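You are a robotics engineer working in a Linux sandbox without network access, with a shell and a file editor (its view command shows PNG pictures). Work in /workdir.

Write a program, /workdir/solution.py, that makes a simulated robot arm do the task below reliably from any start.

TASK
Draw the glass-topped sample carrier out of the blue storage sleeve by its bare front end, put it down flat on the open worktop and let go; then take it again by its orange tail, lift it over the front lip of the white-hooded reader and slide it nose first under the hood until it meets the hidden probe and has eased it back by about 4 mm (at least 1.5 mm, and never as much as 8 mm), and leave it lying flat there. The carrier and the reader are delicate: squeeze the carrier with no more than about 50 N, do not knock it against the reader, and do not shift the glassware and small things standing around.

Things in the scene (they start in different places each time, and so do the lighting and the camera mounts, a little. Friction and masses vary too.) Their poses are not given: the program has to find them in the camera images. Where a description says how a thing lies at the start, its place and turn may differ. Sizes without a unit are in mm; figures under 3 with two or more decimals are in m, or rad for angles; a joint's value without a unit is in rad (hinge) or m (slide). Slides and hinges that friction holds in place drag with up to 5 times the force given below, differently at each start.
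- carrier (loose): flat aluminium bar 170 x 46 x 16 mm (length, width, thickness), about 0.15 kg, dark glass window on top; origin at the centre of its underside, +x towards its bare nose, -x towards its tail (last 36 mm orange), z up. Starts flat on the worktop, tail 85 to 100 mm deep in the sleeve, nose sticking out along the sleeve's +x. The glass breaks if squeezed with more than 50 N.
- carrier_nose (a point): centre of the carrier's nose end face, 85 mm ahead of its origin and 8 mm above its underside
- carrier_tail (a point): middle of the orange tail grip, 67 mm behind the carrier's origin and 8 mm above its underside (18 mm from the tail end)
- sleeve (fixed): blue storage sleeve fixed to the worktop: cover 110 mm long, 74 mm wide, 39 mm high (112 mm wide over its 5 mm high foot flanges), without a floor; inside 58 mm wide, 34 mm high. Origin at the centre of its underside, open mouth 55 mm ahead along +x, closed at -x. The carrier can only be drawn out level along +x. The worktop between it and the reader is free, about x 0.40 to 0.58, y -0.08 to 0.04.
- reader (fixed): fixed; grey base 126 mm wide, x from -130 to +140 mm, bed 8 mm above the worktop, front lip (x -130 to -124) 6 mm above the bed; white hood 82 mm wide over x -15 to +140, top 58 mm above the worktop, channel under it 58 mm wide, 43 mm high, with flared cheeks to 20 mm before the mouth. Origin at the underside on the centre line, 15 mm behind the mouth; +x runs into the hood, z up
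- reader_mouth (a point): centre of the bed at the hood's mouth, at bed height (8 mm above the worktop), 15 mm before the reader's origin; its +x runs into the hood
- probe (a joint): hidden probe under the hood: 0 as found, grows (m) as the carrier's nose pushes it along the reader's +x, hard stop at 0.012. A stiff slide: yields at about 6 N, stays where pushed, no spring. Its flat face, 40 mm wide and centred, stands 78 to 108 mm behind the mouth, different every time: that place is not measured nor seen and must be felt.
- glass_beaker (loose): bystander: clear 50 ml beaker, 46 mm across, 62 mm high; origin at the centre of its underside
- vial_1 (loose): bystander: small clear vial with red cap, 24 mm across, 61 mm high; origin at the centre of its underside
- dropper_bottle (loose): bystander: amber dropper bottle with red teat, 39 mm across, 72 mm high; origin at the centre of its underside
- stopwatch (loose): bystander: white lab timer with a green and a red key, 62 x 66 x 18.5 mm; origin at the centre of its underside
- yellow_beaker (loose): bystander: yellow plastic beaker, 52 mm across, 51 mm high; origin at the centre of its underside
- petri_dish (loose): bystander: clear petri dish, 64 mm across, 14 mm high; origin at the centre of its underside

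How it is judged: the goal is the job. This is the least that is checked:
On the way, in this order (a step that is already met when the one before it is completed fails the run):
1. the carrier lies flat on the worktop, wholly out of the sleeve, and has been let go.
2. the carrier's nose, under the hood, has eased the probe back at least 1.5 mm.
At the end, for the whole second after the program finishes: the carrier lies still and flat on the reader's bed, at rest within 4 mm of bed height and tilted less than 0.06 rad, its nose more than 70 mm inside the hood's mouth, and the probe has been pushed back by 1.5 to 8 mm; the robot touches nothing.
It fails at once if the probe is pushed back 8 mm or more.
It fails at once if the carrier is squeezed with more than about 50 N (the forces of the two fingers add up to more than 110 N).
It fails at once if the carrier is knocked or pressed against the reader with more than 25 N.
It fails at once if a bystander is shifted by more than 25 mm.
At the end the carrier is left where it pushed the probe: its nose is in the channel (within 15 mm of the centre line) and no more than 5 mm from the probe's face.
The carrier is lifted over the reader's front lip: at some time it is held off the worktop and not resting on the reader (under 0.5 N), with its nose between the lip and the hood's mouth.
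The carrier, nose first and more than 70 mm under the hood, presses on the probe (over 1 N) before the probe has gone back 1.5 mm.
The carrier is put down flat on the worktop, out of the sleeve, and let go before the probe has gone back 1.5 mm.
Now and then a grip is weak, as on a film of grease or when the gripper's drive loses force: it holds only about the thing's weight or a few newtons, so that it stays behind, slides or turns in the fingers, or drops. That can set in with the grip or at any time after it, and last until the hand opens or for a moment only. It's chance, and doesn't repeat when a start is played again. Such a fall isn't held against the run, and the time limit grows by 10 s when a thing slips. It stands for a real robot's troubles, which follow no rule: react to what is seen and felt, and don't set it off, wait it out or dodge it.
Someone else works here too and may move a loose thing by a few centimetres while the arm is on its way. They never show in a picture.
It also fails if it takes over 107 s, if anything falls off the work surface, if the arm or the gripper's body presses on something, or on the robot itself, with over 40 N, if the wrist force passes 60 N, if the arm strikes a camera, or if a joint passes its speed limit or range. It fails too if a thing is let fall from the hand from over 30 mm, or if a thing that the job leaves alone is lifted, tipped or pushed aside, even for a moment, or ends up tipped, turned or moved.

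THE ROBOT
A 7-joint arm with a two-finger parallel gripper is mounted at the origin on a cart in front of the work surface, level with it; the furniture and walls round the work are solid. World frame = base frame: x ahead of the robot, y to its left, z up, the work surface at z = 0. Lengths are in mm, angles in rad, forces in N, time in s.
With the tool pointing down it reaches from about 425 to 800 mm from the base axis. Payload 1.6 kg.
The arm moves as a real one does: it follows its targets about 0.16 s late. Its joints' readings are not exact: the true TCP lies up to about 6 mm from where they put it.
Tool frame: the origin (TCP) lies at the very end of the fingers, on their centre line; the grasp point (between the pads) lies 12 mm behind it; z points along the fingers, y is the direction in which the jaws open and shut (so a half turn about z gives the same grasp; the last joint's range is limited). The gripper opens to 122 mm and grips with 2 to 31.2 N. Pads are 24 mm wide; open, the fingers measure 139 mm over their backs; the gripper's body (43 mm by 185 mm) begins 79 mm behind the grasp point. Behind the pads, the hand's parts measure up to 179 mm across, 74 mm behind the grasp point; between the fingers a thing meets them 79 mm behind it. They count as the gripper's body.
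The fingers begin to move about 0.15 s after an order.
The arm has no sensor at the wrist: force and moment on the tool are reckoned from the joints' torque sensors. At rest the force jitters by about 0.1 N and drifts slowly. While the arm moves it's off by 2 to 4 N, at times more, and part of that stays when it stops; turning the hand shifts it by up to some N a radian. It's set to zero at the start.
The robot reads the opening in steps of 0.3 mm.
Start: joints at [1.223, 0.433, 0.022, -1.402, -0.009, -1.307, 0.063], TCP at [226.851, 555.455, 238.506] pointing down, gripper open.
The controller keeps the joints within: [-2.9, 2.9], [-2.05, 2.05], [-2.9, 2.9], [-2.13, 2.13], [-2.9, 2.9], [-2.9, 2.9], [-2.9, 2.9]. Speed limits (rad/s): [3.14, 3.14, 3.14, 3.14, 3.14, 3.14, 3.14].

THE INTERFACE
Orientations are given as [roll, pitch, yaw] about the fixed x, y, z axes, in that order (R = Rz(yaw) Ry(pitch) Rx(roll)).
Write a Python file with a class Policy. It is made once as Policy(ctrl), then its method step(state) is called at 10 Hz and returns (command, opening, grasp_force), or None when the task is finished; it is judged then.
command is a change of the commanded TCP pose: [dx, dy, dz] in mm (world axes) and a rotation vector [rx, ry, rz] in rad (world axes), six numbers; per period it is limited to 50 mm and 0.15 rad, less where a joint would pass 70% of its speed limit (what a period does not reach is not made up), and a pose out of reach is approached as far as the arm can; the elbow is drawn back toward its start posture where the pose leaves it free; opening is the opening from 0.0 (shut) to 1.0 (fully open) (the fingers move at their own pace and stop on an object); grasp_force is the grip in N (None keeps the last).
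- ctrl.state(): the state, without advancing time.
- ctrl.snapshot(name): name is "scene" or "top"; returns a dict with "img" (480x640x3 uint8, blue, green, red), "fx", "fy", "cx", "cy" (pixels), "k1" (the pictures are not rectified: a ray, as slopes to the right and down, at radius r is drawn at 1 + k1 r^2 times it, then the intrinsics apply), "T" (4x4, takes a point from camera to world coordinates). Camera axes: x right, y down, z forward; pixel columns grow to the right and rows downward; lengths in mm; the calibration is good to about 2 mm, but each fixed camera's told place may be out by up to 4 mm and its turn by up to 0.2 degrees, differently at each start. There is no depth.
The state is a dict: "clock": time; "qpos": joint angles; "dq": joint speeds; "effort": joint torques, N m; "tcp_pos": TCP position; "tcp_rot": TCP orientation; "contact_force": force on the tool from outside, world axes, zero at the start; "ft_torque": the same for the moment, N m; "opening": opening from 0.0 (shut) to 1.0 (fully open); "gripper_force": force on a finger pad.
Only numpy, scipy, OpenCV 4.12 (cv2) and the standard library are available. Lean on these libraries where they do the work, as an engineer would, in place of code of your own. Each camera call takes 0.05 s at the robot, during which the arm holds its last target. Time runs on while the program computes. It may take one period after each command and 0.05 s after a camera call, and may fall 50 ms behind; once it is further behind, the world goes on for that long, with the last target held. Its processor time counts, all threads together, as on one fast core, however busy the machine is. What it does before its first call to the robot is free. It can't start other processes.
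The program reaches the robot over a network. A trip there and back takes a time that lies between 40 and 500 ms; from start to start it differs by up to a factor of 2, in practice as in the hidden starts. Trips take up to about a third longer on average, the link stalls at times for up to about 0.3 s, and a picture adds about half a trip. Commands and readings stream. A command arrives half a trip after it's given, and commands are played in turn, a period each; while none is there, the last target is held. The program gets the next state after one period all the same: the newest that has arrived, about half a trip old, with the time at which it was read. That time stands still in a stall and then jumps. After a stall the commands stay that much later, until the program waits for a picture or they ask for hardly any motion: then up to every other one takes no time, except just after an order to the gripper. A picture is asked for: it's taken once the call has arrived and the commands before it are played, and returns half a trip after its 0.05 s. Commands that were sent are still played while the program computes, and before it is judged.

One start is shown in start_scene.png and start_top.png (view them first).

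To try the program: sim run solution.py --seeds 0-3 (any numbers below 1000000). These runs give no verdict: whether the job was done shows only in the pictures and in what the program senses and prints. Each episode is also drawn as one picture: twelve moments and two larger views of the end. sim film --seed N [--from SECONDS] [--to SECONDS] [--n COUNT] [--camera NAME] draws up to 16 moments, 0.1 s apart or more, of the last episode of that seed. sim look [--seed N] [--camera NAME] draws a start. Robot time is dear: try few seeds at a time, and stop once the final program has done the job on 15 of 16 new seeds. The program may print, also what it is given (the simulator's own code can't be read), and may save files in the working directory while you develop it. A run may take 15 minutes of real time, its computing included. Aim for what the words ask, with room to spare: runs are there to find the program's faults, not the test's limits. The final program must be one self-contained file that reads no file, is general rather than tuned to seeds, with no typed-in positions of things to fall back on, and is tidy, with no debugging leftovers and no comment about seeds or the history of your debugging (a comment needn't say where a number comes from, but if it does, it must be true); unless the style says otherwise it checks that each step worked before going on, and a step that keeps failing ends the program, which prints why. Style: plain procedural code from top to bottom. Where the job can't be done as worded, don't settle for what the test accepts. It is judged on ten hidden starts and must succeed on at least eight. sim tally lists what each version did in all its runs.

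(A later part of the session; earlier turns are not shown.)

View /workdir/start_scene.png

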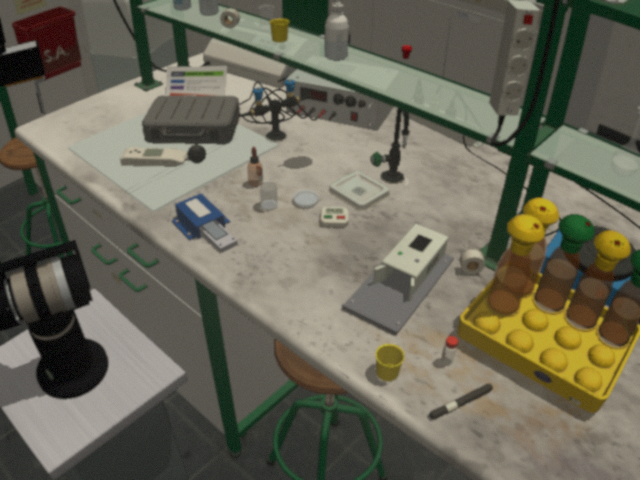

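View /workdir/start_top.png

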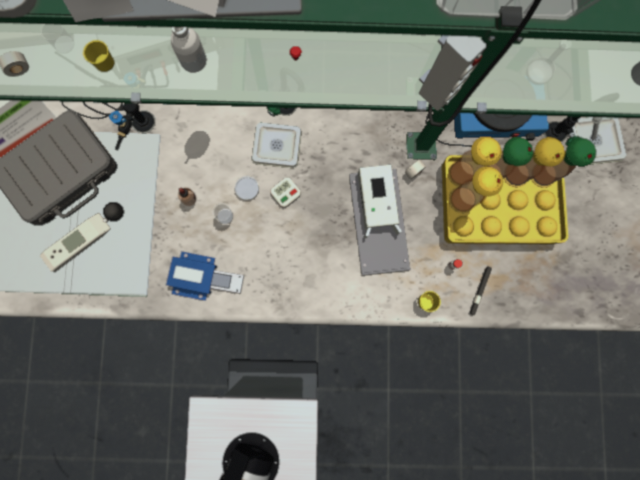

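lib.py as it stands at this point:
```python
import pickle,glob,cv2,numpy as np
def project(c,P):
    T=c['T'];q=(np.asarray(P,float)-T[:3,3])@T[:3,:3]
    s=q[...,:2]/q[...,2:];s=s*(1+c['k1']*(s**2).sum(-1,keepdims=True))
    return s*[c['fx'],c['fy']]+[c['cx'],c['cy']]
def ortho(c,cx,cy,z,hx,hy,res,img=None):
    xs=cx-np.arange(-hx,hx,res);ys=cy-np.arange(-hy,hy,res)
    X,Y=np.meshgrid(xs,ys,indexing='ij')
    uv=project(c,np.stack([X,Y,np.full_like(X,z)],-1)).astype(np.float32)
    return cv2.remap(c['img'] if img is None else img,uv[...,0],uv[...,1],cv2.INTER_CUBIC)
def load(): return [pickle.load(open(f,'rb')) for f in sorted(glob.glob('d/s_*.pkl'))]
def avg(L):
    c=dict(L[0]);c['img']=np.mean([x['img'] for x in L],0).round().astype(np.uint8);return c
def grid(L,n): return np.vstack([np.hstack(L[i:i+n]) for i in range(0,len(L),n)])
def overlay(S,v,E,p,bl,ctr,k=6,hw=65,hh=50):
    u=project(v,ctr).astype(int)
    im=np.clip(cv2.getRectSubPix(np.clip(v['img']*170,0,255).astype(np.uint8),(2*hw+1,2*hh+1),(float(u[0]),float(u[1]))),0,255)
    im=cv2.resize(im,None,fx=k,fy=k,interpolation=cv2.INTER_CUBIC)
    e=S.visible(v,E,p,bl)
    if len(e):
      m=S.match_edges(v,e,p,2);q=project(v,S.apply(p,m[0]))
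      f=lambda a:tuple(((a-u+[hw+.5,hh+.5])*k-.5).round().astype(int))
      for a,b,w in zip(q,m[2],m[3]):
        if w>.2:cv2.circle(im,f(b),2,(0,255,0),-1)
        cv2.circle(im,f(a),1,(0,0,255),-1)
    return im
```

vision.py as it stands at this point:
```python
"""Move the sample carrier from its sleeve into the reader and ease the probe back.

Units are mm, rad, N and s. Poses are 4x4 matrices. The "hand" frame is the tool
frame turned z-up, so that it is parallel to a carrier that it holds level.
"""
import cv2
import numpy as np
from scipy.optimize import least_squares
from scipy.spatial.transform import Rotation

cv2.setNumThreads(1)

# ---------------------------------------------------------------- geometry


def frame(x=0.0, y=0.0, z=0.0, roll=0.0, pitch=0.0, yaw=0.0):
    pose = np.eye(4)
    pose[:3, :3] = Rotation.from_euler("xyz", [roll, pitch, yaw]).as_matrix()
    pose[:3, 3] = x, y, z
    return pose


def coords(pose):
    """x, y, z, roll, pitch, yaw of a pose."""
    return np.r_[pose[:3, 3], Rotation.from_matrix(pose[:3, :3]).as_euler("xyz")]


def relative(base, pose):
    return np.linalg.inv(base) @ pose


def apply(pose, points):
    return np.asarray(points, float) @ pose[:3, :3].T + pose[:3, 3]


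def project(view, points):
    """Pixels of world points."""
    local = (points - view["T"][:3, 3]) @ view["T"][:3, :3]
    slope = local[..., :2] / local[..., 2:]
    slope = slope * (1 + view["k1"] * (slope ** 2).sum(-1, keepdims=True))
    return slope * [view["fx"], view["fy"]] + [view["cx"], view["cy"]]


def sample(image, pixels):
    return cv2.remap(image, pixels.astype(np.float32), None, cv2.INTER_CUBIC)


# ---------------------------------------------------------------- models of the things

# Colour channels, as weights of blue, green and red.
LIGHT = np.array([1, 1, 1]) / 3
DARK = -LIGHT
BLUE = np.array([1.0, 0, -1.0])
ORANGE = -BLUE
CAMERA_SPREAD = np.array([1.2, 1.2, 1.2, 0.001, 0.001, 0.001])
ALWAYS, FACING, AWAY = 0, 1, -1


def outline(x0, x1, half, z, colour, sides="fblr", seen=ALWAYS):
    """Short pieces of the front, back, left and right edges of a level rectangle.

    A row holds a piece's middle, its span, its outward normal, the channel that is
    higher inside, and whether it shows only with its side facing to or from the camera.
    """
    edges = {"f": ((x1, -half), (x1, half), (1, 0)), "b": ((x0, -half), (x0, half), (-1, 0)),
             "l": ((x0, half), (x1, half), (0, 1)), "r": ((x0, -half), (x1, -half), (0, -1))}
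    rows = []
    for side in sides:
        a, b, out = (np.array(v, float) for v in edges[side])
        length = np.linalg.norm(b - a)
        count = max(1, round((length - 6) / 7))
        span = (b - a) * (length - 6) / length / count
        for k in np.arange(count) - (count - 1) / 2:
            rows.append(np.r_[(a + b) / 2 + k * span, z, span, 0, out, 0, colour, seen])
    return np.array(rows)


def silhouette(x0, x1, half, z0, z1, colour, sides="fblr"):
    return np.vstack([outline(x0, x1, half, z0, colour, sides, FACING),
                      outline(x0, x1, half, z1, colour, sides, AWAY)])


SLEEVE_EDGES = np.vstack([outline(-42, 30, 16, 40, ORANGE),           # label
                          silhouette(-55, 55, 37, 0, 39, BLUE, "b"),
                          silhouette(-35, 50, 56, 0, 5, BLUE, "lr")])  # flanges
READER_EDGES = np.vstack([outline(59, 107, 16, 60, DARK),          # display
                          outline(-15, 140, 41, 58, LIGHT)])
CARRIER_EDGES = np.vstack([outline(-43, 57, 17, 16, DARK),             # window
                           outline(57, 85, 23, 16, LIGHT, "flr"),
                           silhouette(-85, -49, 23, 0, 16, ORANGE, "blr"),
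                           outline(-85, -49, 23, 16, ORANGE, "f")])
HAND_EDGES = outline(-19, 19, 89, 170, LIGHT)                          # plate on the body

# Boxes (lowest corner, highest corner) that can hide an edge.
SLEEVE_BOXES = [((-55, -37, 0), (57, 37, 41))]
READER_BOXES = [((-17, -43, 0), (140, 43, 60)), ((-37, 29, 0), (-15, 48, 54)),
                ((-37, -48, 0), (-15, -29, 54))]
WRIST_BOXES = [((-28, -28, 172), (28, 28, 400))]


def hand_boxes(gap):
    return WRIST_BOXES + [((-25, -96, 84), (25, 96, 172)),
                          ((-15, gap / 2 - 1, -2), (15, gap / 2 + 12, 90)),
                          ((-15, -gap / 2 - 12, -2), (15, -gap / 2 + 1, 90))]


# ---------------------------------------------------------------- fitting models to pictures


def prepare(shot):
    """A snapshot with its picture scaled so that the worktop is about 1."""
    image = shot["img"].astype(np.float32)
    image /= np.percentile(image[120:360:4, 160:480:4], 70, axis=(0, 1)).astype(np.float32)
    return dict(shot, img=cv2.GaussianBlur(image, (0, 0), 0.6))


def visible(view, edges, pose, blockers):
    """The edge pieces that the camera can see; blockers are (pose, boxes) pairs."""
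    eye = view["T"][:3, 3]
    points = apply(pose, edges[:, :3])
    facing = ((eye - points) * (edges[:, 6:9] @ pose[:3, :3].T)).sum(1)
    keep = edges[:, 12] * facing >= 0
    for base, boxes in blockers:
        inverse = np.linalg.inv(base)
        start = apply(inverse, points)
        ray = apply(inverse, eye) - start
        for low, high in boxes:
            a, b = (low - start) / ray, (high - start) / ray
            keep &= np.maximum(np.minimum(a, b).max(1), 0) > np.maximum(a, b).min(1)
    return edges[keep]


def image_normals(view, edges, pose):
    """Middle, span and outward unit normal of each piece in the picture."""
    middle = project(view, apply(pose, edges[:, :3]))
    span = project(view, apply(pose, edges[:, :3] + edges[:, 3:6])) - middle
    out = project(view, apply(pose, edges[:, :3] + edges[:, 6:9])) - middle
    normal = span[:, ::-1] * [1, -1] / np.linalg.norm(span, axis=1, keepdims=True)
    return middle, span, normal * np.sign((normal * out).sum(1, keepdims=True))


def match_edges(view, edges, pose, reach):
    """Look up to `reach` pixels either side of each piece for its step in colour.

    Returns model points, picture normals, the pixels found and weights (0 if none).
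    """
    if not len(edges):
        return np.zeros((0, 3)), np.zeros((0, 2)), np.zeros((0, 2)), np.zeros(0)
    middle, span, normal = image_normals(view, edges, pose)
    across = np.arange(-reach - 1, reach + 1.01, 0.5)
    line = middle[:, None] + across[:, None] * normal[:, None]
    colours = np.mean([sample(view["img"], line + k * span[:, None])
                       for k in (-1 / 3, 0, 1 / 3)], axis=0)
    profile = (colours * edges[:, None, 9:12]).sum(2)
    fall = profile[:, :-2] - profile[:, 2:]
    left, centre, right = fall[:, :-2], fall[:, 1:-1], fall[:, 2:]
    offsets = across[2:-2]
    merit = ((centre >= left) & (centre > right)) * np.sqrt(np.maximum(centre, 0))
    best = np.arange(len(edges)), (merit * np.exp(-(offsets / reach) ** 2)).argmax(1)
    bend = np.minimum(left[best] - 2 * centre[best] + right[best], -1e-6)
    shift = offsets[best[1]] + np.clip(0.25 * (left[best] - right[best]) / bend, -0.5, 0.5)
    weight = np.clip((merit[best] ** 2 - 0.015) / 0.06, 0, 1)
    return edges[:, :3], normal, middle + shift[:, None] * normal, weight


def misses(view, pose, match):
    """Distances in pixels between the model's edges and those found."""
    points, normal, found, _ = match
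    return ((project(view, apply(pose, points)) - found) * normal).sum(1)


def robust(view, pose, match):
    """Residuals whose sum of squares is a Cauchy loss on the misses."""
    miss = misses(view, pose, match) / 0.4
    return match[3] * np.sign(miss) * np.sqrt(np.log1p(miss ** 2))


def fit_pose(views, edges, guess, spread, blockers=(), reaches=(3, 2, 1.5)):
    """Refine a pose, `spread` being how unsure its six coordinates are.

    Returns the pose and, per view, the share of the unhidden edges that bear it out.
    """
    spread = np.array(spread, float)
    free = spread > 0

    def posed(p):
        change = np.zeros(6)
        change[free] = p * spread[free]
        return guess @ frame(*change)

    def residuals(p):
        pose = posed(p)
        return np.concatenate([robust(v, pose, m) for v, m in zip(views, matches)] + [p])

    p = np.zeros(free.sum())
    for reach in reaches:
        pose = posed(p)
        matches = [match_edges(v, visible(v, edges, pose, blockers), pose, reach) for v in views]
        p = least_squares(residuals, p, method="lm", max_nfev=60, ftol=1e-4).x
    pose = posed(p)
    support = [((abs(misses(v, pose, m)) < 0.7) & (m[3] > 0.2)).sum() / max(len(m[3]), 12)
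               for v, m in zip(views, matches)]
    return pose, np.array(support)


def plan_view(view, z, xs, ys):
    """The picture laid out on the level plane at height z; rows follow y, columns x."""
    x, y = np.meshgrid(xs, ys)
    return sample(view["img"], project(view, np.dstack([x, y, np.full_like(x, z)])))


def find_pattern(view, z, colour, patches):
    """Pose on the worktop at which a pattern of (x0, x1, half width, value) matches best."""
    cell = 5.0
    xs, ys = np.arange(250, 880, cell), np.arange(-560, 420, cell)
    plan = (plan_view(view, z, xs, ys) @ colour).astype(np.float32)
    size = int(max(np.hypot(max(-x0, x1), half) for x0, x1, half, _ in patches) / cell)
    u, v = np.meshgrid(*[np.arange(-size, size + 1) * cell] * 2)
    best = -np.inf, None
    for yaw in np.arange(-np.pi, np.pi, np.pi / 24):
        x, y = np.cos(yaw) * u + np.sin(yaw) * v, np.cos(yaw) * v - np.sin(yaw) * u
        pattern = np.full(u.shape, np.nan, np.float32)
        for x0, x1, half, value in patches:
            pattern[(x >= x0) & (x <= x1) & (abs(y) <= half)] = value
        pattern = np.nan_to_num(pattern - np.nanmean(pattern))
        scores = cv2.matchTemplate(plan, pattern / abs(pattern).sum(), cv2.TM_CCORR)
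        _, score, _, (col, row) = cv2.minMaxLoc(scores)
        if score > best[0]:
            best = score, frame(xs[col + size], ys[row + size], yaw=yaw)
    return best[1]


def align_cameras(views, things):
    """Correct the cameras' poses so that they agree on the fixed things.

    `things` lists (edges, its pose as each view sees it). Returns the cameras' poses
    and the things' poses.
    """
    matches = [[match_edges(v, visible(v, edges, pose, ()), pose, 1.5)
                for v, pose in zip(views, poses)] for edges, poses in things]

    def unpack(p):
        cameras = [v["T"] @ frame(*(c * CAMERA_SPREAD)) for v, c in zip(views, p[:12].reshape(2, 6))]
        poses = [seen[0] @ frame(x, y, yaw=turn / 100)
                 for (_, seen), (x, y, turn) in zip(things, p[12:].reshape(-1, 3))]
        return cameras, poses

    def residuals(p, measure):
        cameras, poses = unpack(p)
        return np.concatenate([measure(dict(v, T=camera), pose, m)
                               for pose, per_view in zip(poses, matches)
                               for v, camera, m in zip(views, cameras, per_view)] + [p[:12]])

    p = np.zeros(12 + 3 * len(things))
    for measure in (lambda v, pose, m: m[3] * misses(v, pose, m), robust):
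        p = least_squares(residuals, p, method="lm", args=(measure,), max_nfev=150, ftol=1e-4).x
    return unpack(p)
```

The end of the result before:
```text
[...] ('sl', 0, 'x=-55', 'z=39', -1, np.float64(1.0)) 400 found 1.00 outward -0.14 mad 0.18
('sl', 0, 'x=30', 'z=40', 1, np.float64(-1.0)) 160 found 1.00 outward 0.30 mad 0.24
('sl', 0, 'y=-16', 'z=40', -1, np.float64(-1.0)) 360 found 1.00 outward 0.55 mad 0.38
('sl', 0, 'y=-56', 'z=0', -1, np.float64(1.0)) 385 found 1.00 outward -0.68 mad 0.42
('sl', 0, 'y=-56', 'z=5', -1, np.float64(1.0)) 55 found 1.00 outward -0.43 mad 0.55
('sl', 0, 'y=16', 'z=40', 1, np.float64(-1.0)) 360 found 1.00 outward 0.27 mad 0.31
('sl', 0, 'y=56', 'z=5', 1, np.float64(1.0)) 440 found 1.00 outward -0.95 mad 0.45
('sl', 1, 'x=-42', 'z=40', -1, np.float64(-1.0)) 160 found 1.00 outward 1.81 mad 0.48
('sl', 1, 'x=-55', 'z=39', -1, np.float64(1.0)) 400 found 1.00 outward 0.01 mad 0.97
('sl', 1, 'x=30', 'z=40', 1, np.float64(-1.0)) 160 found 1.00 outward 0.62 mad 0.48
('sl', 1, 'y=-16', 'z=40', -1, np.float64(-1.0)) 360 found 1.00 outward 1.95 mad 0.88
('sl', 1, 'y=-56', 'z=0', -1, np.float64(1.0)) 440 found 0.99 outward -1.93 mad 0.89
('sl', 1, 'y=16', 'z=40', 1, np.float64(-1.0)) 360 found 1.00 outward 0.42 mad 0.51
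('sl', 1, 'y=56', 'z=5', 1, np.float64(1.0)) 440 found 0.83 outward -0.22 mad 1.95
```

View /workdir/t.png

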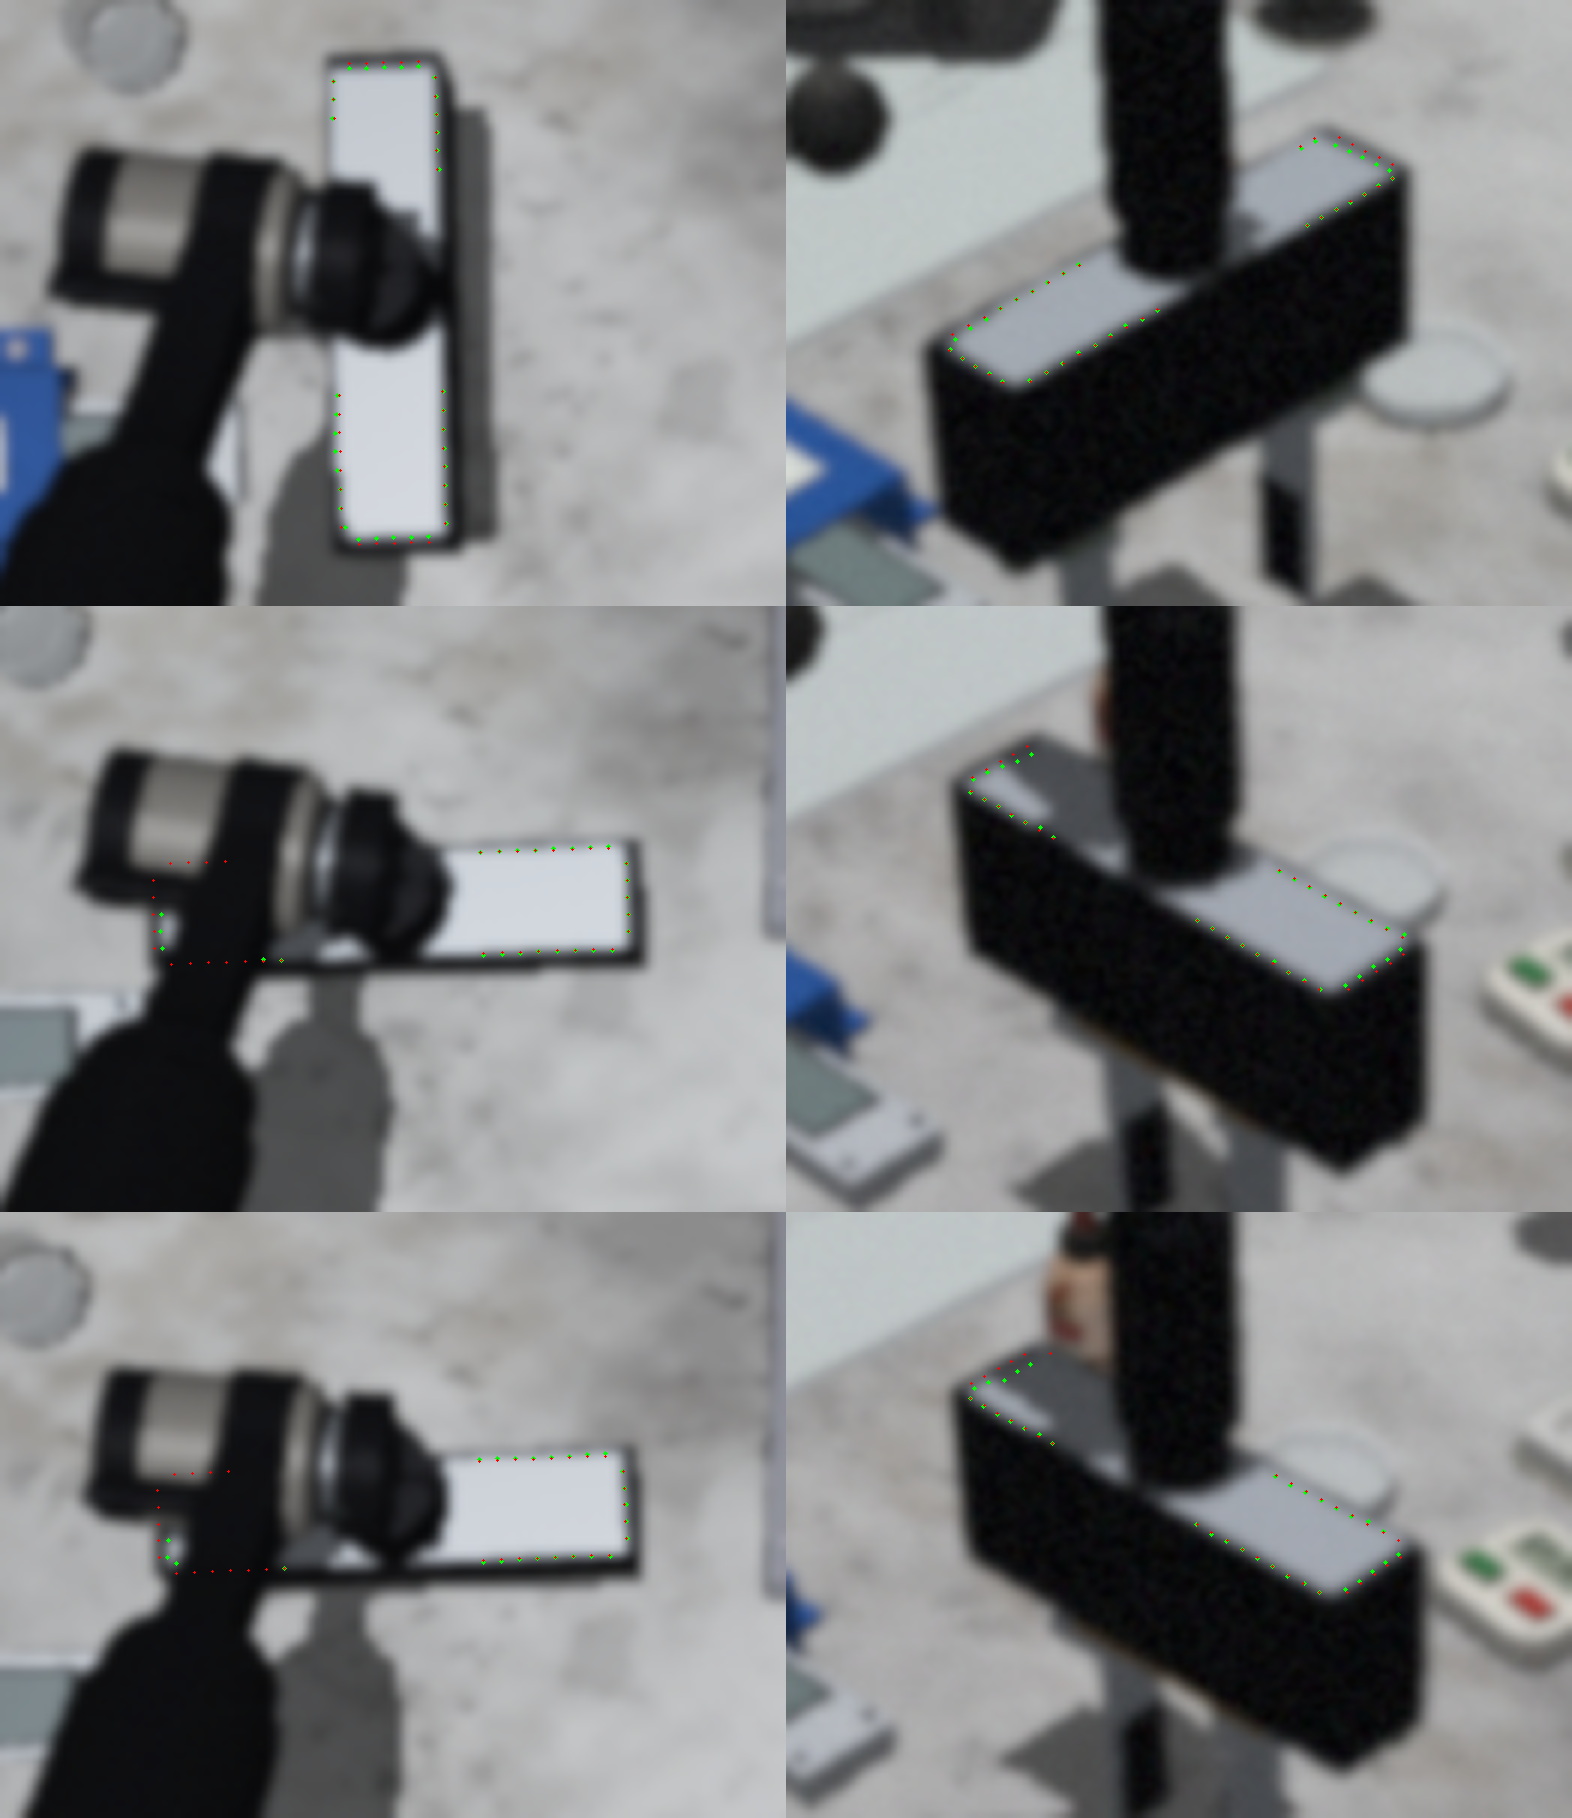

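```bash
cd /workdir; python3 - <<'E'
s=open('vision.py').read()
a=s.index('SLEEVE_EDGES =');b=s.index('READER_EDGES =')
s=s[:a]+'''SLEEVE_EDGES = np.vstack([outline(-42.5, 30, 16.3, 40, LIGHT),         # label
                          outline(-55, 55, 37, 39, BLUE, "b")])
'''+s[b:]
s=s.replace('outline(-19, 19, 89, 170, LIGHT)','outline(-19.3, 19.3, 87.3, 170, LIGHT)').replace('ORANGE = -BLUE','ORANGE = np.array([-0.5, -0.25, 0.75])')
s=s.replace('import cv2','from types import SimpleNamespace\n\nimport cv2')
open('vision.py','w').write(s)
E
cat > motion.py <<'E'


def search_pose(views, edges, guess, grid, blockers):
    """The pose on a grid of offsets from `guess` that most edges speak for, and its score.

    `grid` holds the values to try for each of the six coordinates.
    """
    offsets = np.stack(np.meshgrid(*grid, indexing="ij"), -1).reshape(-1, 6)
    turns = (guess[:3, :3] @ Rotation.from_euler("xyz", offsets[:, 3:]).as_matrix())
    places = apply(guess, offsets[:, :3])
    score = np.zeros(len(offsets))
    for view in views:
        for edge in visible(view, edges, guess, blockers)[::1 if len(offsets) < 5000 else 2]:
            channel = view["img"] @ edge[9:12].astype(np.float32)
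            values = []
            for side in (-3, 3):
                pixels = project(view, turns @ (edge[:3] + side * edge[6:9]) + places)
                col, row = np.clip(pixels + 0.5, 0, [639, 479]).astype(int).T
                values.append(view["img"][row, col] @ edge[9:12])
            score += np.clip((values[0] - values[1]) / 0.15, -0.5, 1)
    best = score.argmax()
    return guess @ frame(*offsets[best]), score[best]


def steps(limit, step):
    """Evenly spaced values from -limit to limit."""
    return np.linspace(-limit, limit, 2 * round(limit / step) + 1)


# ---------------------------------------------------------------- the arm

PERIOD = 0.1
FULL_OPENING = 122.0
FLIP = frame(roll=np.pi)


class Failed(Exception):
    """The job cannot go on."""


def reading(bot):
    """The hand's pose according to the joints."""
    return frame(*bot.state["tcp_pos"], *bot.state["tcp_rot"]) @ FLIP


def hand(bot):
    """The hand's pose in the cameras' world."""
    return bot.shift @ reading(bot) @ bot.twist


def force(bot):
    return np.array(bot.state["contact_force"], float)


def gap(bot):
    return bot.state["opening"] * FULL_OPENING


def order(bot, target):
    """The command that takes the commanded pose to `target`, given as the joints read it."""
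    turn = Rotation.from_matrix(target[:3, :3] @ bot.target[:3, :3].T).as_rotvec()
    command = np.r_[target[:3, 3] - bot.target[:3, 3], turn]
    bot.target = target
    return command, bot.gap / FULL_OPENING, GRIP_FORCE


def hold(bot, seconds):
    for _ in range(round(seconds / PERIOD)):
        yield order(bot, bot.target)


def move(bot, goals, speed, about=np.eye(4), limit=None):
    """Take the frame `about`, fixed in the hand, smoothly through the poses `goals`.

    Stops and returns False if the force on the tool changes by more than `limit`.
    """
    points = np.array([coords(p) for p in [bot.shift @ bot.target @ bot.twist @ about, *goals]])
    points[:, 5] = np.unwrap(points[:, 5])
    legs = np.diff(points, axis=0)
    times = np.r_[0, np.cumsum(np.maximum(np.linalg.norm(legs[:, :3], axis=1) / speed,
                                          np.linalg.norm(legs[:, 3:], axis=1) / TURN_SPEED) + 1e-3)]
    pace = np.convolve(np.ones(int(times[-1] / PERIOD) + 1), [1, 2, 2, 1] if speed < 150 else [1, 2, 3, 3, 3, 2, 1])
    rest = force(bot)
    for t in np.cumsum(pace) / pace.sum() * times[-1]:
        if limit and np.linalg.norm(force(bot) - rest) > limit:
            yield order(bot, reading(bot))
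            return False
        pose = frame(*[np.interp(t, times, axis) for axis in points.T])
        yield order(bot, relative(bot.shift, pose) @ np.linalg.inv(bot.twist @ about))
    return True


def set_gap(bot, width):
    """Open or shut the fingers gently and wait until they have stopped."""
    for bot.gap in np.linspace(bot.gap, width, int(abs(width - bot.gap) / 5) + 2)[1:]:
        yield order(bot, bot.target)
    yield from hold(bot, 0.3)
    for _ in range(15):
        if abs(gap(bot) - width) < 1.5 or (width < WIDTH and bot.state["gripper_force"] > 0.6 * GRIP_FORCE):
            break
        yield order(bot, bot.target)


def look(bot):
    """Let the arm settle and take a picture with each camera."""
    yield from hold(bot, 0.3)
    shots = [bot.ctrl.snapshot(name) for name in CAMERAS]
    bot.state = bot.ctrl.state()
    return [dict(prepare(shot), T=pose) for shot, pose in zip(shots, bot.cameras)]


def calibrate_hand(bot, views):
    """Learn from the pictures how far the joints' readings are out at this place."""
    told = reading(bot)
    blockers = [(hand(bot), WRIST_BOXES)]
    grid = [steps(8, 2), steps(8, 2), steps(6, 2), [0], [0], [0]]
    guess, _ = search_pose(views, HAND_EDGES, hand(bot), grid, blockers)
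    seen, support = fit_pose(views, HAND_EDGES, guess, [3, 3, 3, 0, 0, 0.015], blockers)
    shift = seen[:3, 3] - told[:3, 3]
    if support.min() > 0.25 and np.linalg.norm(shift) < 16:
        bot.shift = frame(*shift)
        bot.twist = frame(yaw=coords(relative(told, seen))[5])
    if np.linalg.norm(told[:3, 3] - bot.target[:3, 3]) > 1.5:
        bot.target[:3, 3] = told[:3, 3]


# ---------------------------------------------------------------- finding things

CAMERAS = ("top", "scene")


def survey(bot):
    """Find the sleeve, the reader and the carrier while the arm is out of the way."""
    views = [prepare(bot.ctrl.snapshot(name)) for name in CAMERAS]
    sleeve = find_pattern(views[0], 39, BLUE, [(-70, 70, 70, 0), (-35, 55, 56, 1),
                                               (-55, 55, 37, 1), (-42, 30, 16, 0)])
    reader = find_pattern(views[0], 58, LIGHT, [(-30, 140, 56, 0.4), (-15, 140, 41, 1),
                                                (59, 107, 16, -1)])
    things = []
    for name, edges, guess in ("sleeve", SLEEVE_EDGES, sleeve), ("reader", READER_EDGES, reader):
        above, first = fit_pose(views[:1], edges, guess, [5, 5, 0, 0, 0, 0.1], reaches=(4, 3, 2))
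        aside, second = fit_pose(views[1:], edges, above, [8, 8, 0, 0, 0, 0.02], reaches=(7, 4, 2))
        if min(first, second) < 0.4:
            raise Failed(f"the {name} was not found in both pictures")
        things.append((edges, [above, aside]))
    bot.cameras, (bot.sleeve, bot.reader) = align_cameras(views, things)
    views = [dict(view, T=pose) for view, pose in zip(views, bot.cameras)]
    return find_lying(bot, views, bot.sleeve @ frame(47))


def blockers_now(bot):
    return [(bot.sleeve, SLEEVE_BOXES), (bot.reader, READER_BOXES), (hand(bot), hand_boxes(gap(bot)))]


def nose_in_reader(bot, carrier):
    """Coordinates of the nose's lower edge, x being its depth behind the hood's mouth."""
    return coords(relative(bot.reader @ MOUTH, carrier @ NOSE))


def tail_in_sleeve(bot, carrier):
    """Coordinates of the tail's lower edge, x being how far it is clear of the sleeve's mouth."""
    return coords(relative(bot.sleeve @ SLEEVE_MOUTH, carrier @ TAIL))


def near_reader(bot, carrier):
    points = apply(relative(bot.reader, carrier), [(x, 0, 0) for x in steps(85, 17)])
    return np.any((points[:, 0] > -150) & (abs(points[:, 1]) < 86))


def find_lying(bot, views, guess):
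    """Pose of the carrier at rest, somewhere about `guess`."""
    x, y, _, _, _, yaw = coords(guess)
    flat = frame(x, y, yaw=yaw)
    blockers = blockers_now(bot)
    if near_reader(bot, flat):
        trials = [(flat, [steps(12, 3), steps(6, 3), [0, 4, 8, 12, 16], [0], steps(0.16, 0.04), steps(0.06, 0.06)]),
                  (flat, [steps(48, 4), steps(40, 4), [0, 8, 14], [0], steps(0.12, 0.12), steps(0.42, 0.07)])]
    else:
        trials = [(flat, [steps(15, 2.5), steps(6, 2), [0], [0], [0], steps(0.08, 0.04)]),
                  (flat, [steps(63, 3), steps(54, 3), [0], [0], [0], steps(0.6, 0.06)])]
    trials += [(bot.sleeve @ frame(x), [steps(15, 2.5), steps(6, 2), [0], [0], [0], steps(0.12, 0.04)])
               for x in range(30, 160, 25)]
    best = 0, None
    for start, grid in trials:
        pose, _ = search_pose(views, CARRIER_EDGES, start, grid, blockers)
        spread = [4, 4, 3, 0.03, 0.05, 0.05] if near_reader(bot, pose) else [4, 4, 0, 0, 0, 0.05]
        pose, support = fit_pose(views, CARRIER_EDGES, pose, spread, blockers)
        if support[1] > best[0]:
            best = support[1], pose
        if support[1] > 0.7 and ends_seen(views, pose, blockers):
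            break
    if best[0] < 0.4:
        raise Failed("the carrier was not found")
    return best[1]


def ends_seen(views, carrier, blockers):
    """Whether the cross edges bear the pose out, which the long edges alone cannot."""
    _, support = fit_pose(views, CARRIER_EDGES[CARRIER_EDGES[:, 6] != 0], carrier,
                          [0.1, 0, 0, 0, 0, 0], blockers, reaches=(2,))
    return support.max() > 0.3


def find_held(bot, views, grip, spread):
    """The carrier's pose in the hand, or None if it is not about where `grip` says."""
    if abs(gap(bot) - WIDTH) > 4:
        return None
    blockers = blockers_now(bot)
    guess, _ = search_pose(views, CARRIER_EDGES, hand(bot) @ grip,
                           [steps(12, 2), steps(3, 1.5) * (spread[1] > 1), [0], [0], [0], [0]], blockers)
    pose, support = fit_pose(views, CARRIER_EDGES, guess, spread, blockers)
    if support[1] < 0.4 or not ends_seen(views, pose, blockers):
        return None
    seen = relative(hand(bot), pose)
    change = coords(relative(grip, seen))
    if abs(change[0]) > 7 or abs(change[2]) > 5 or abs(change[4]) > 0.05:
        return None
    return seen


# ---------------------------------------------------------------- the steps of the job

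WIDTH = 46.0                    # of the carrier
NOSE, TAIL = frame(85), frame(-85)
NOSE_GRASP, TAIL_GRASP = frame(71, z=3.5), frame(-68, z=3.5)
SLEEVE_MOUTH, MOUTH = frame(55), frame(-15)
BED = 8.0
GRIP_FORCE = 30.0
TURN_SPEED = 0.9
READY_GAP = 72.0
PUT_DOWN_X = 440.0, 475.0       # the near half of the free worktop
FLAT_DEPTH = 68.0               # the tail is past the lip and the probe is still ahead
MAX_DEPTH = 112.0
PUSH = 4.0
TRIES = 4

LOOSE = [4, 3, 2, 0.01, 0.03, 0.03]
SLIDING = [4, 0.5, 0.1, 0, 0, 0.002]


def raised(pose, height):
    return frame(z=height) @ pose


def grasp(bot, carrier, spot):
    """Take the lying carrier at `spot`; returns its pose in the hand."""
    for _ in range(TRIES + 2):
        bot.gap = READY_GAP
        goal = carrier @ spot
        above = raised(goal, 42)
        way = np.linalg.norm(hand(bot)[:2, 3] - goal[:2, 3])
        if way > 300:
            yield from move(bot, [raised(goal, 150), raised(goal, 110), above], 260)
        else:
            yield from move(bot, [above], 130)
        views = yield from look(bot)
        calibrate_hand(bot, views)
        carrier = find_lying(bot, views, carrier)
        if np.linalg.norm((carrier @ spot - goal)[:2, 3]) > 15:
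            continue
        goal = carrier @ spot
        landed = (yield from move(bot, [raised(goal, 32), raised(goal, 16)], 60)) and \
                 (yield from move(bot, [goal], 20, limit=9))
        views = yield from look(bot)
        carrier = find_lying(bot, views, carrier)
        miss = coords(relative(carrier @ spot, hand(bot)))
        if landed and abs(miss[0]) < 4 and abs(miss[1]) < 4 and abs(miss[2]) < 3 and abs(miss[5]) < 0.08:
            yield from set_gap(bot, WIDTH - 10)
            if abs(gap(bot) - WIDTH) < 3:
                return frame(-miss[0], 0, -miss[2], pitch=-miss[4]) @ np.linalg.inv(spot)
            yield from set_gap(bot, READY_GAP)
        print("the grasp missed; trying again")
        yield from move(bot, [raised(hand(bot), 42)], 80)
    raise Failed("the carrier could not be grasped")


def let_go(bot):
    """Open the fingers and lift them clear."""
    yield from set_gap(bot, WIDTH + 12)
    yield from move(bot, [raised(hand(bot), 48)], 90)


def draw_out(bot, carrier):
    """Draw the carrier from the sleeve by its nose and leave it on the open worktop."""
    mouth = bot.sleeve @ SLEEVE_MOUTH
    x, _, _, _, _, yaw = coords(mouth @ frame(25))
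    straight = x + 170 * np.cos(yaw)
    swing = np.clip((np.clip(straight, *PUT_DOWN_X) - straight) / (-170 * np.sin(yaw)), -0.55, 0.55)
    for _ in range(TRIES):
        grip = yield from grasp(bot, carrier, NOSE_GRASP)
        if tail_in_sleeve(bot, carrier)[0] < -40:
            start = tail_in_sleeve(bot, hand(bot) @ grip)[0]
            yield from move(bot, [mouth @ frame(start + 8, z=2), mouth @ frame(-35, z=2)], 50, grip @ TAIL, limit=14)
            views = yield from look(bot)
            seen = find_held(bot, views, grip, [4, 2, 0.5, 0, 0.005, 0.02])
        else:
            seen = grip
        if seen is not None:
            # The less of the tail is inside, the more the nose may swing toward the put-down place.
            start = tail_in_sleeve(bot, hand(bot) @ seen)[0]
            path = [mouth @ frame(out, z=2, yaw=np.clip(swing, -most, most))
                    for out, most in ((-28, 0.05), (-15, 0.14), (0, 0.33), (25, 1)) if out > start]
            grip = frame(seen[0, 3] - grip[0, 3]) @ grip
            yield from move(bot, path + [mouth @ frame(25, yaw=swing)], 35, grip @ TAIL, limit=14)
        yield from hold(bot, 0.3)
        carrier = hand(bot) @ grip
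        yield from let_go(bot)
        views = yield from look(bot)
        carrier = find_lying(bot, views, carrier)
        if tail_in_sleeve(bot, carrier)[0] > 12:
            return carrier
        print("the carrier stayed behind; taking it again")
    raise Failed("the carrier could not be drawn out of the sleeve")


def steer(bot, grip, stations, speed, limit=12):
    """Take the held carrier's nose through (depth, side, height, yaw) stations and look at it.

    Returns its pose in the hand, or None if it has slipped or met something.
    """
    goals = [bot.reader @ MOUTH @ frame(x, y, z, yaw=yaw) for x, y, z, yaw in stations]
    free = yield from move(bot, goals, speed, grip @ NOSE, limit)
    views = yield from look(bot)
    return find_held(bot, views, grip, LOOSE) if free else None


def bring_in(bot, grip):
    """Carry the carrier over the lip and under the hood to just short of the probe.

    Returns its pose in the hand, or None if it was lost on the way.
    """
    depth, side, _, _, _, yaw = nose_in_reader(bot, hand(bot) @ grip)
    low = BED + 3
    if depth > FLAT_DEPTH - 4 and abs(side) < 20:
        return (yield from steer(bot, grip, [(max(depth - 9, FLAT_DEPTH - 3), 0, low, 0)], 12))
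    if depth < -18 or abs(side) > 20:
        grip = yield from steer(bot, grip, [(depth, side, 26, yaw)], 50)
        if grip is not None and side > 140:
            grip = yield from steer(bot, grip, [(-65, 110, 26, -1.3)], 110)
        if grip is not None:
            turn = [(-52, 10, 26, -0.9)] if side > 60 else []
            grip = yield from steer(bot, grip, turn + [(-32, 0, 22, 0)], 90)
    else:
        grip = yield from steer(bot, grip, [(depth, 0, 22, 0)], 15)
    for _ in range(TRIES):
        if grip is None:
            return None
        depth, side, height, _, _, yaw = nose_in_reader(bot, hand(bot) @ grip)
        if abs(side) < 3 and abs(yaw) < 0.03 and abs(height - 22) < 4:
            break
        grip = yield from steer(bot, grip, [(depth, 0, 22, 0)], 20)
    else:
        raise Failed("the carrier could not be lined up with the hood")
    grip = yield from steer(bot, grip, [(depth + 4, 0, 22, 0), (FLAT_DEPTH - 4, 0, 21, 0)], 30)
    if grip is None:
        return None
    return (yield from steer(bot, grip, [(FLAT_DEPTH - 2, 0, 17, 0), (FLAT_DEPTH, 0, low, 0)], 12))


def feel_for_probe(bot, grip):
    """Creep forward until the nose meets resistance."""
    axis = bot.reader[:3, 0]
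    trace = []
    while nose_in_reader(bot, hand(bot) @ grip)[0] < MAX_DEPTH:
        trace.append((hand(bot)[:3, 3] @ axis, -force(bot) @ axis))
        places, loads = np.array(trace).T
        idle = np.median(loads[-20:-5]) if len(trace) > 8 else np.median(loads)
        if loads[-1] - idle > 3.5:
            onset = places[np.flatnonzero(loads - idle < 2)[-1]]
            return onset, idle
        yield order(bot, frame(*axis * 3.0 * PERIOD) @ bot.target)
    return None


def press(bot, distance, idle):
    """Advance the hand by `distance` against the probe, then take the load off."""
    axis = bot.reader[:3, 0]
    start = reading(bot)[:3, 3] @ axis
    for _ in range(80):
        travel = reading(bot)[:3, 3] @ axis - start
        if travel > distance - 0.8 or -force(bot) @ axis - idle > 23:
            break
        yield order(bot, frame(*axis * 2.0 * PERIOD) @ bot.target)
    lead = bot.target[:3, 3] @ axis - start - distance
    yield order(bot, frame(*axis * -lead) @ bot.target)
    yield from hold(bot, 0.5)


def load_reader(bot, carrier):
    axis = bot.reader[:3, 0]
    grip = yield from grasp(bot, carrier, TAIL_GRASP)
    grip = yield from bring_in(bot, grip)
    if grip is None:
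        raise Failed("lost")
    onset, idle = yield from feel_for_probe(bot, grip)
    views = yield from look(bot)
    grip = find_held(bot, views, grip, SLIDING)
    moved = hand(bot)[:3, 3] @ axis - onset
    print("contact", nose_in_reader(bot, hand(bot) @ grip), moved)
    yield from press(bot, PUSH - moved, idle)
    views = yield from look(bot)
    grip = find_held(bot, views, grip, SLIDING)
    print("pushed", nose_in_reader(bot, hand(bot) @ grip), hand(bot)[:3, 3] @ axis - onset)
    depth = nose_in_reader(bot, hand(bot) @ grip)[0]
    yield from move(bot, [bot.reader @ MOUTH @ frame(depth - 1.5, 0, BED)], 6, grip @ NOSE)
    yield from hold(bot, 0.5)
    carrier = hand(bot) @ grip
    yield from let_go(bot)
    views = yield from look(bot)
    print("final", nose_in_reader(bot, find_lying(bot, views, carrier)))


def job(bot):
    try:
        bot.target = reading(bot)
        carrier = survey(bot)
        carrier = yield from draw_out(bot, carrier)
        yield from load_reader(bot, carrier)
    except Failed as reason:
        print("stopped:", reason)


class Policy:
    def __init__(self, ctrl):
        self.bot = SimpleNamespace(ctrl=ctrl, state=None, target=None, gap=FULL_OPENING,
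                                   shift=np.eye(4), twist=np.eye(4),
                                   cameras=None, sleeve=None, reader=None)
        self.job = job(self.bot)

    def step(self, state):
        self.bot.state = state
        return next(self.job, None)
E
sed -i '/channel = view\["img"\] @/d' motion.py
cat > harness.py <<'E'


# ---- development logging
import pickle as _pk, os as _os, sys as _sys, traceback as _tb, time as _tm
np.set_printoptions(precision=2,suppress=True,linewidth=200)
_L=dict(log=[],fits=[],shots=[],out=[]);_B=[]
_print=print
def print(*a):
    t=_B[0].state['clock'];_L['out'].append((t,a));_print('%.1f'%t,*a)
def _wrap(name):
    f=globals()[name]
    def g(bot,views,*a):
        t=_tm.process_time();r=None
        try: r=f(bot,views,*a)
        finally:
            _L['fits'].append(dict(name=name,shot=len(_L['shots']),args=a,res=r,state=bot.state,shift=bot.shift,twist=bot.twist,cameras=bot.cameras,sleeve=bot.sleeve,reader=bot.reader,cpu=_tm.process_time()-t))
        return r
    globals()[name]=g
for _n in('find_lying','find_held','calibrate_hand'):_wrap(_n)
class _C:
    def __init__(s,c):s.c=c
    def state(s):return s.c.state()
    def snapshot(s,n):
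        r=s.c.snapshot(n);_L['shots'].append(r);return r
_P=Policy
class Policy(_P):
    def __init__(s,c):
        _P.__init__(s,_C(c));_B.append(s.bot)
    def step(s,st):
        try:r=_P.step(s,st)
        except Exception: _print(_tb.format_exc());r=None
        g=s.job;tag=[]
        while g is not None and getattr(g,'gi_frame',None):tag.append(g.gi_code.co_name);g=g.gi_yieldfrom
        _L['log'].append(dict(st,target=s.bot.target.copy(),tag='/'.join(tag[1:]),gap=s.bot.gap))
        if r is None or (st['clock']>105 and len(_L['log'])%20==0):
            k='%d_%d'%tuple(abs(_L['shots'][0]['T'][:2,3])*10)
            _pk.dump(_L,open('/workdir/r/%s.pkl'%k,'wb'));_print('log',k)
        return r
E
mkdir -p r; cat vision.py motion.py > solution.py; cat solution.py harness.py > dev.py
cat > t3.py <<'E'
from lib import load,grid
import lib,solution as S
from solution import *
np.set_printoptions(precision=2,suppress=True,linewidth=200)
o=[]
_f=S.fit_pose
for i,d in enumerate(load()):
    c=SimpleNamespace(snapshot=lambda n:d[n][0]);b=Policy(c).bot;b.state=d['state']
    p=survey(b);V=[dict(prepare(d[n][0]),T=T) for n,T in zip(CAMERAS,b.cameras)]
    print(i,tail_in_sleeve(b,p),fit_pose(V,CARRIER_EDGES,p,[1,1,0,0,0,.01],blockers_now(b))[1])
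    if i in(0,11,14,23,25,32):o+=[lib.overlay(S,v,CARRIER_EDGES,p,blockers_now(b),apply(p,[40,0,10]),8,26,22) for v in V]
cv2.imwrite('t.png',grid(o,4))
E
python3 t3.py
```

View /workdir/t.png

```text
0 [-97.03  -1.62   0.     0.     0.     0.01] [0.89 0.82]
1 [-88.93   0.03   0.     0.     0.     0.01] [0.97 0.93]
2 [-92.2    2.19   0.     0.     0.    -0.02] [0.86 0.86]
3 [-100.28    2.38    0.      0.      0.     -0.03] [0.88 0.88]
4 [-101.58    2.2     0.      0.      0.     -0.03] [0.77 0.85]
5 [-93.32   1.56   0.     0.     0.    -0.02] [0.82 0.89]
6 [-87.23   1.49   0.     0.     0.    -0.01] [0.9 0.9]
7 [-97.59   0.2    0.     0.     0.     0.01] [0.88 0.92]
8 [-91.15   0.8    0.     0.     0.     0.01] [0.96 0.93]
9 [-89.14   0.11   0.     0.     0.    -0.01] [0.87 0.87]
10 [-93.75  -1.83   0.     0.     0.     0.  ] [0.93 0.93]
11 [-99.6    3.38   0.     0.     0.    -0.02] [0.92 0.77]
12 [-92.09   0.89   0.     0.     0.    -0.  ] [1.   0.93]
13 [-97.11   2.13   0.     0.     0.    -0.03] [0.96 0.96]
14 [-93.4   -0.67   0.     0.     0.    -0.01] [0.82 0.89]
15 [-100.43    5.27    0.      0.      0.     -0.04] [0.96 0.92]
16 [-98.58  -0.7    0.     0.     0.     0.  ] [1.   0.92]
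17 [-92.94  -3.65   0.     0.     0.     0.02] [0.96 0.89]
18 [-87.68  -0.17   0.     0.     0.    -0.  ] [0.9 0.9]
19 [-97.63   1.44   0.     0.     0.    -0.01] [1.   0.96]
20 [-95.3   -3.38   0.     0.     0.     0.02] [0.96 0.71]
21 [-91.35   4.56   0.     0.     0.    -0.03] [0.93 0.89]
22 [-95.01   0.09   0.     0.     0.     0.02] [0.86 0.93]
23 [-91.92   2.35   0.     0.     0.    -0.02] [1.   0.79]
24 [-94.07   0.86   0.     0.     0.    -0.01] [0.89 0.82]
25 [-100.62   -2.05    0.      0.      0.      0.01] [0.88 0.5 ]
26 [-89.57   3.     0.     0.     0.    -0.03] [0.97 0.9 ]
27 [-88.05   2.01   0.     0.     0.    -0.02] [0.93 0.9 ]
28 [-100.95   -3.03    0.      0.      0.      0.02] [1.   0.92]
29 [-100.44   -1.07    0.      0.      0.     -0.01] [0.92 0.92]
30 [-90.25   4.35   0.     0.     0.    -0.03] [0.86 0.9 ]
31 [-91.53   0.64   0.     0.     0.    -0.03] [0.93 0.93]
32 [-91.63   1.34   0.     0.     0.     0.  ] [0.82 0.82]
33 [-92.5   -0.89   0.     0.     0.    -0.  ] [0.89 0.93]
34 [-94.82  -0.48   0.     0.     0.     0.02] [0.93 0.93]
35 [-100.08   -3.13    0.      0.      0.      0.01] [0.88 0.88]
36 [-91.55  -1.73   0.     0.     0.     0.02] [0.89 0.93]
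37 [-96.94   1.85   0.     0.     0.    -0.03] [0.93 0.89]
38 [-93.53   3.52   0.     0.     0.    -0.03] [0.89 0.93]
39 [-87.65  -1.02   0.     0.     0.    -0.01] [0.83 0.87]
```

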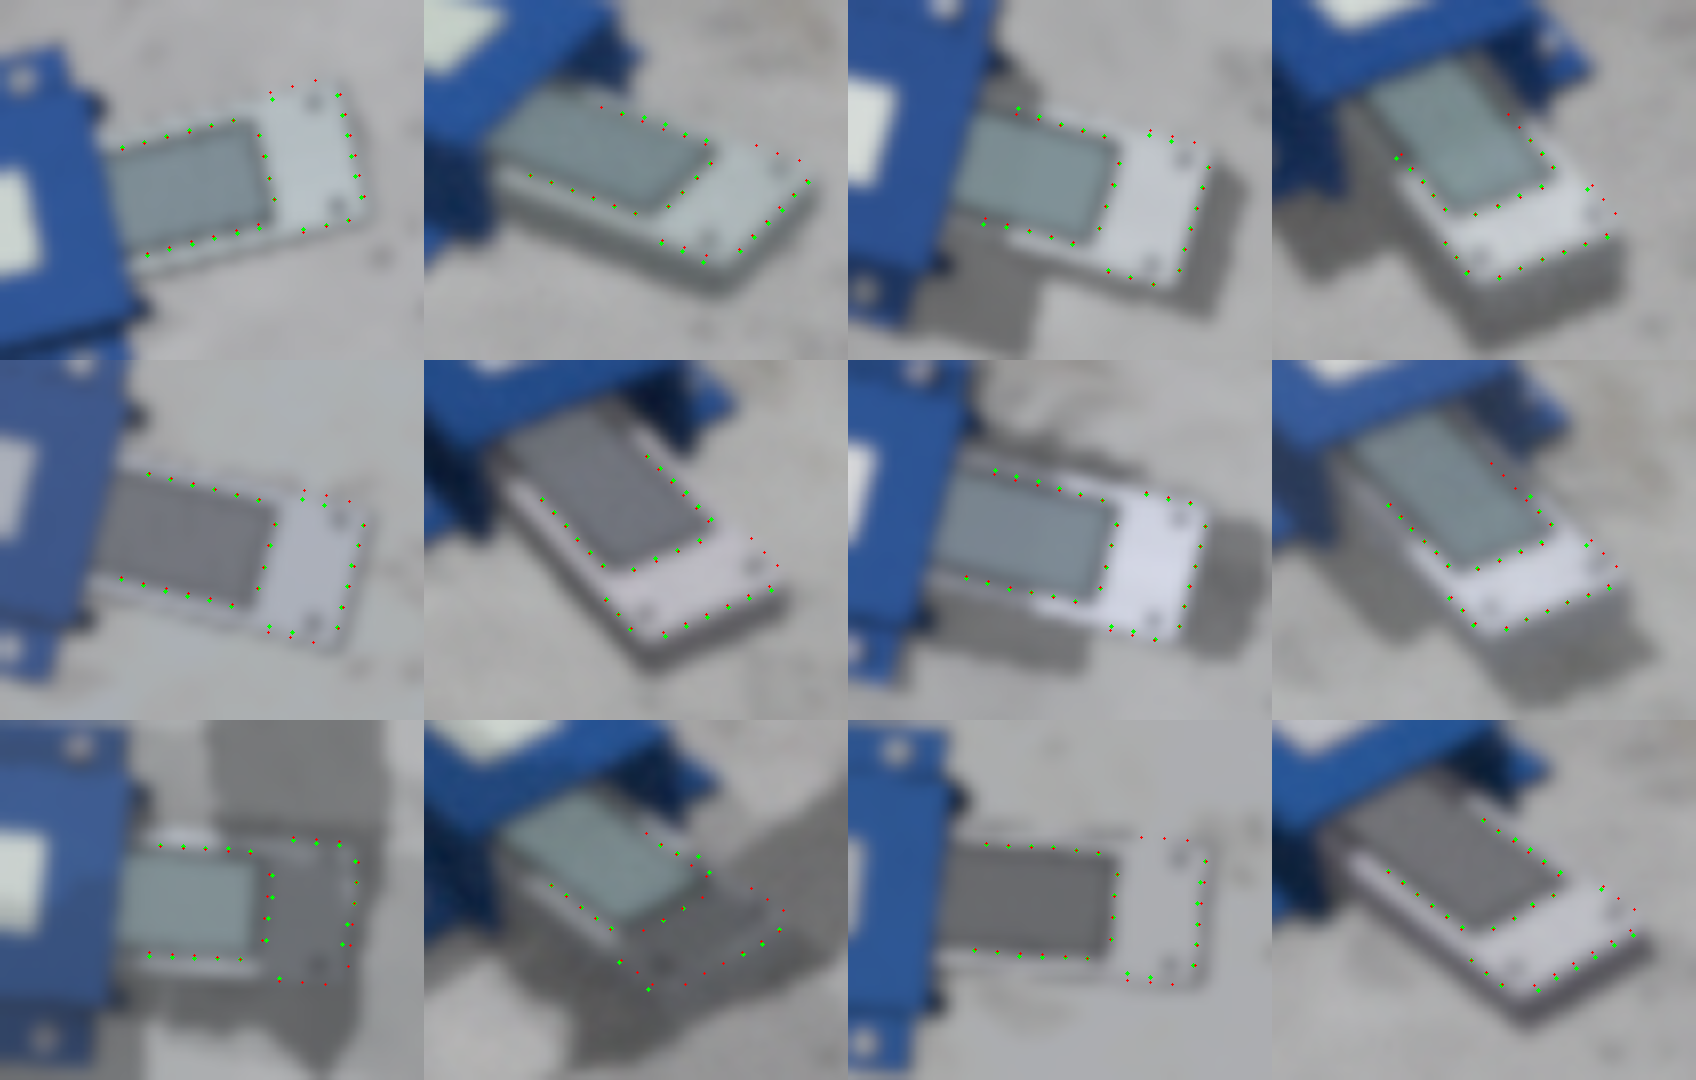

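```bash
cd /workdir; sim run dev.py --seeds 3
```

```text
seed 3: ran (8.26 s, 1.5 s of it while the program computed)
  peaks (forces smoothed over 0.04 s; joint_speed as a share of its limit): {'wrist_N': 1.86, 'joint_speed': 0.22}
  printed:
    6.3 stopped: the carrier was not found
    log 3596_1419
seed 3 drawn, picture: /workdir/pics/film_42_3.png
1 run
```

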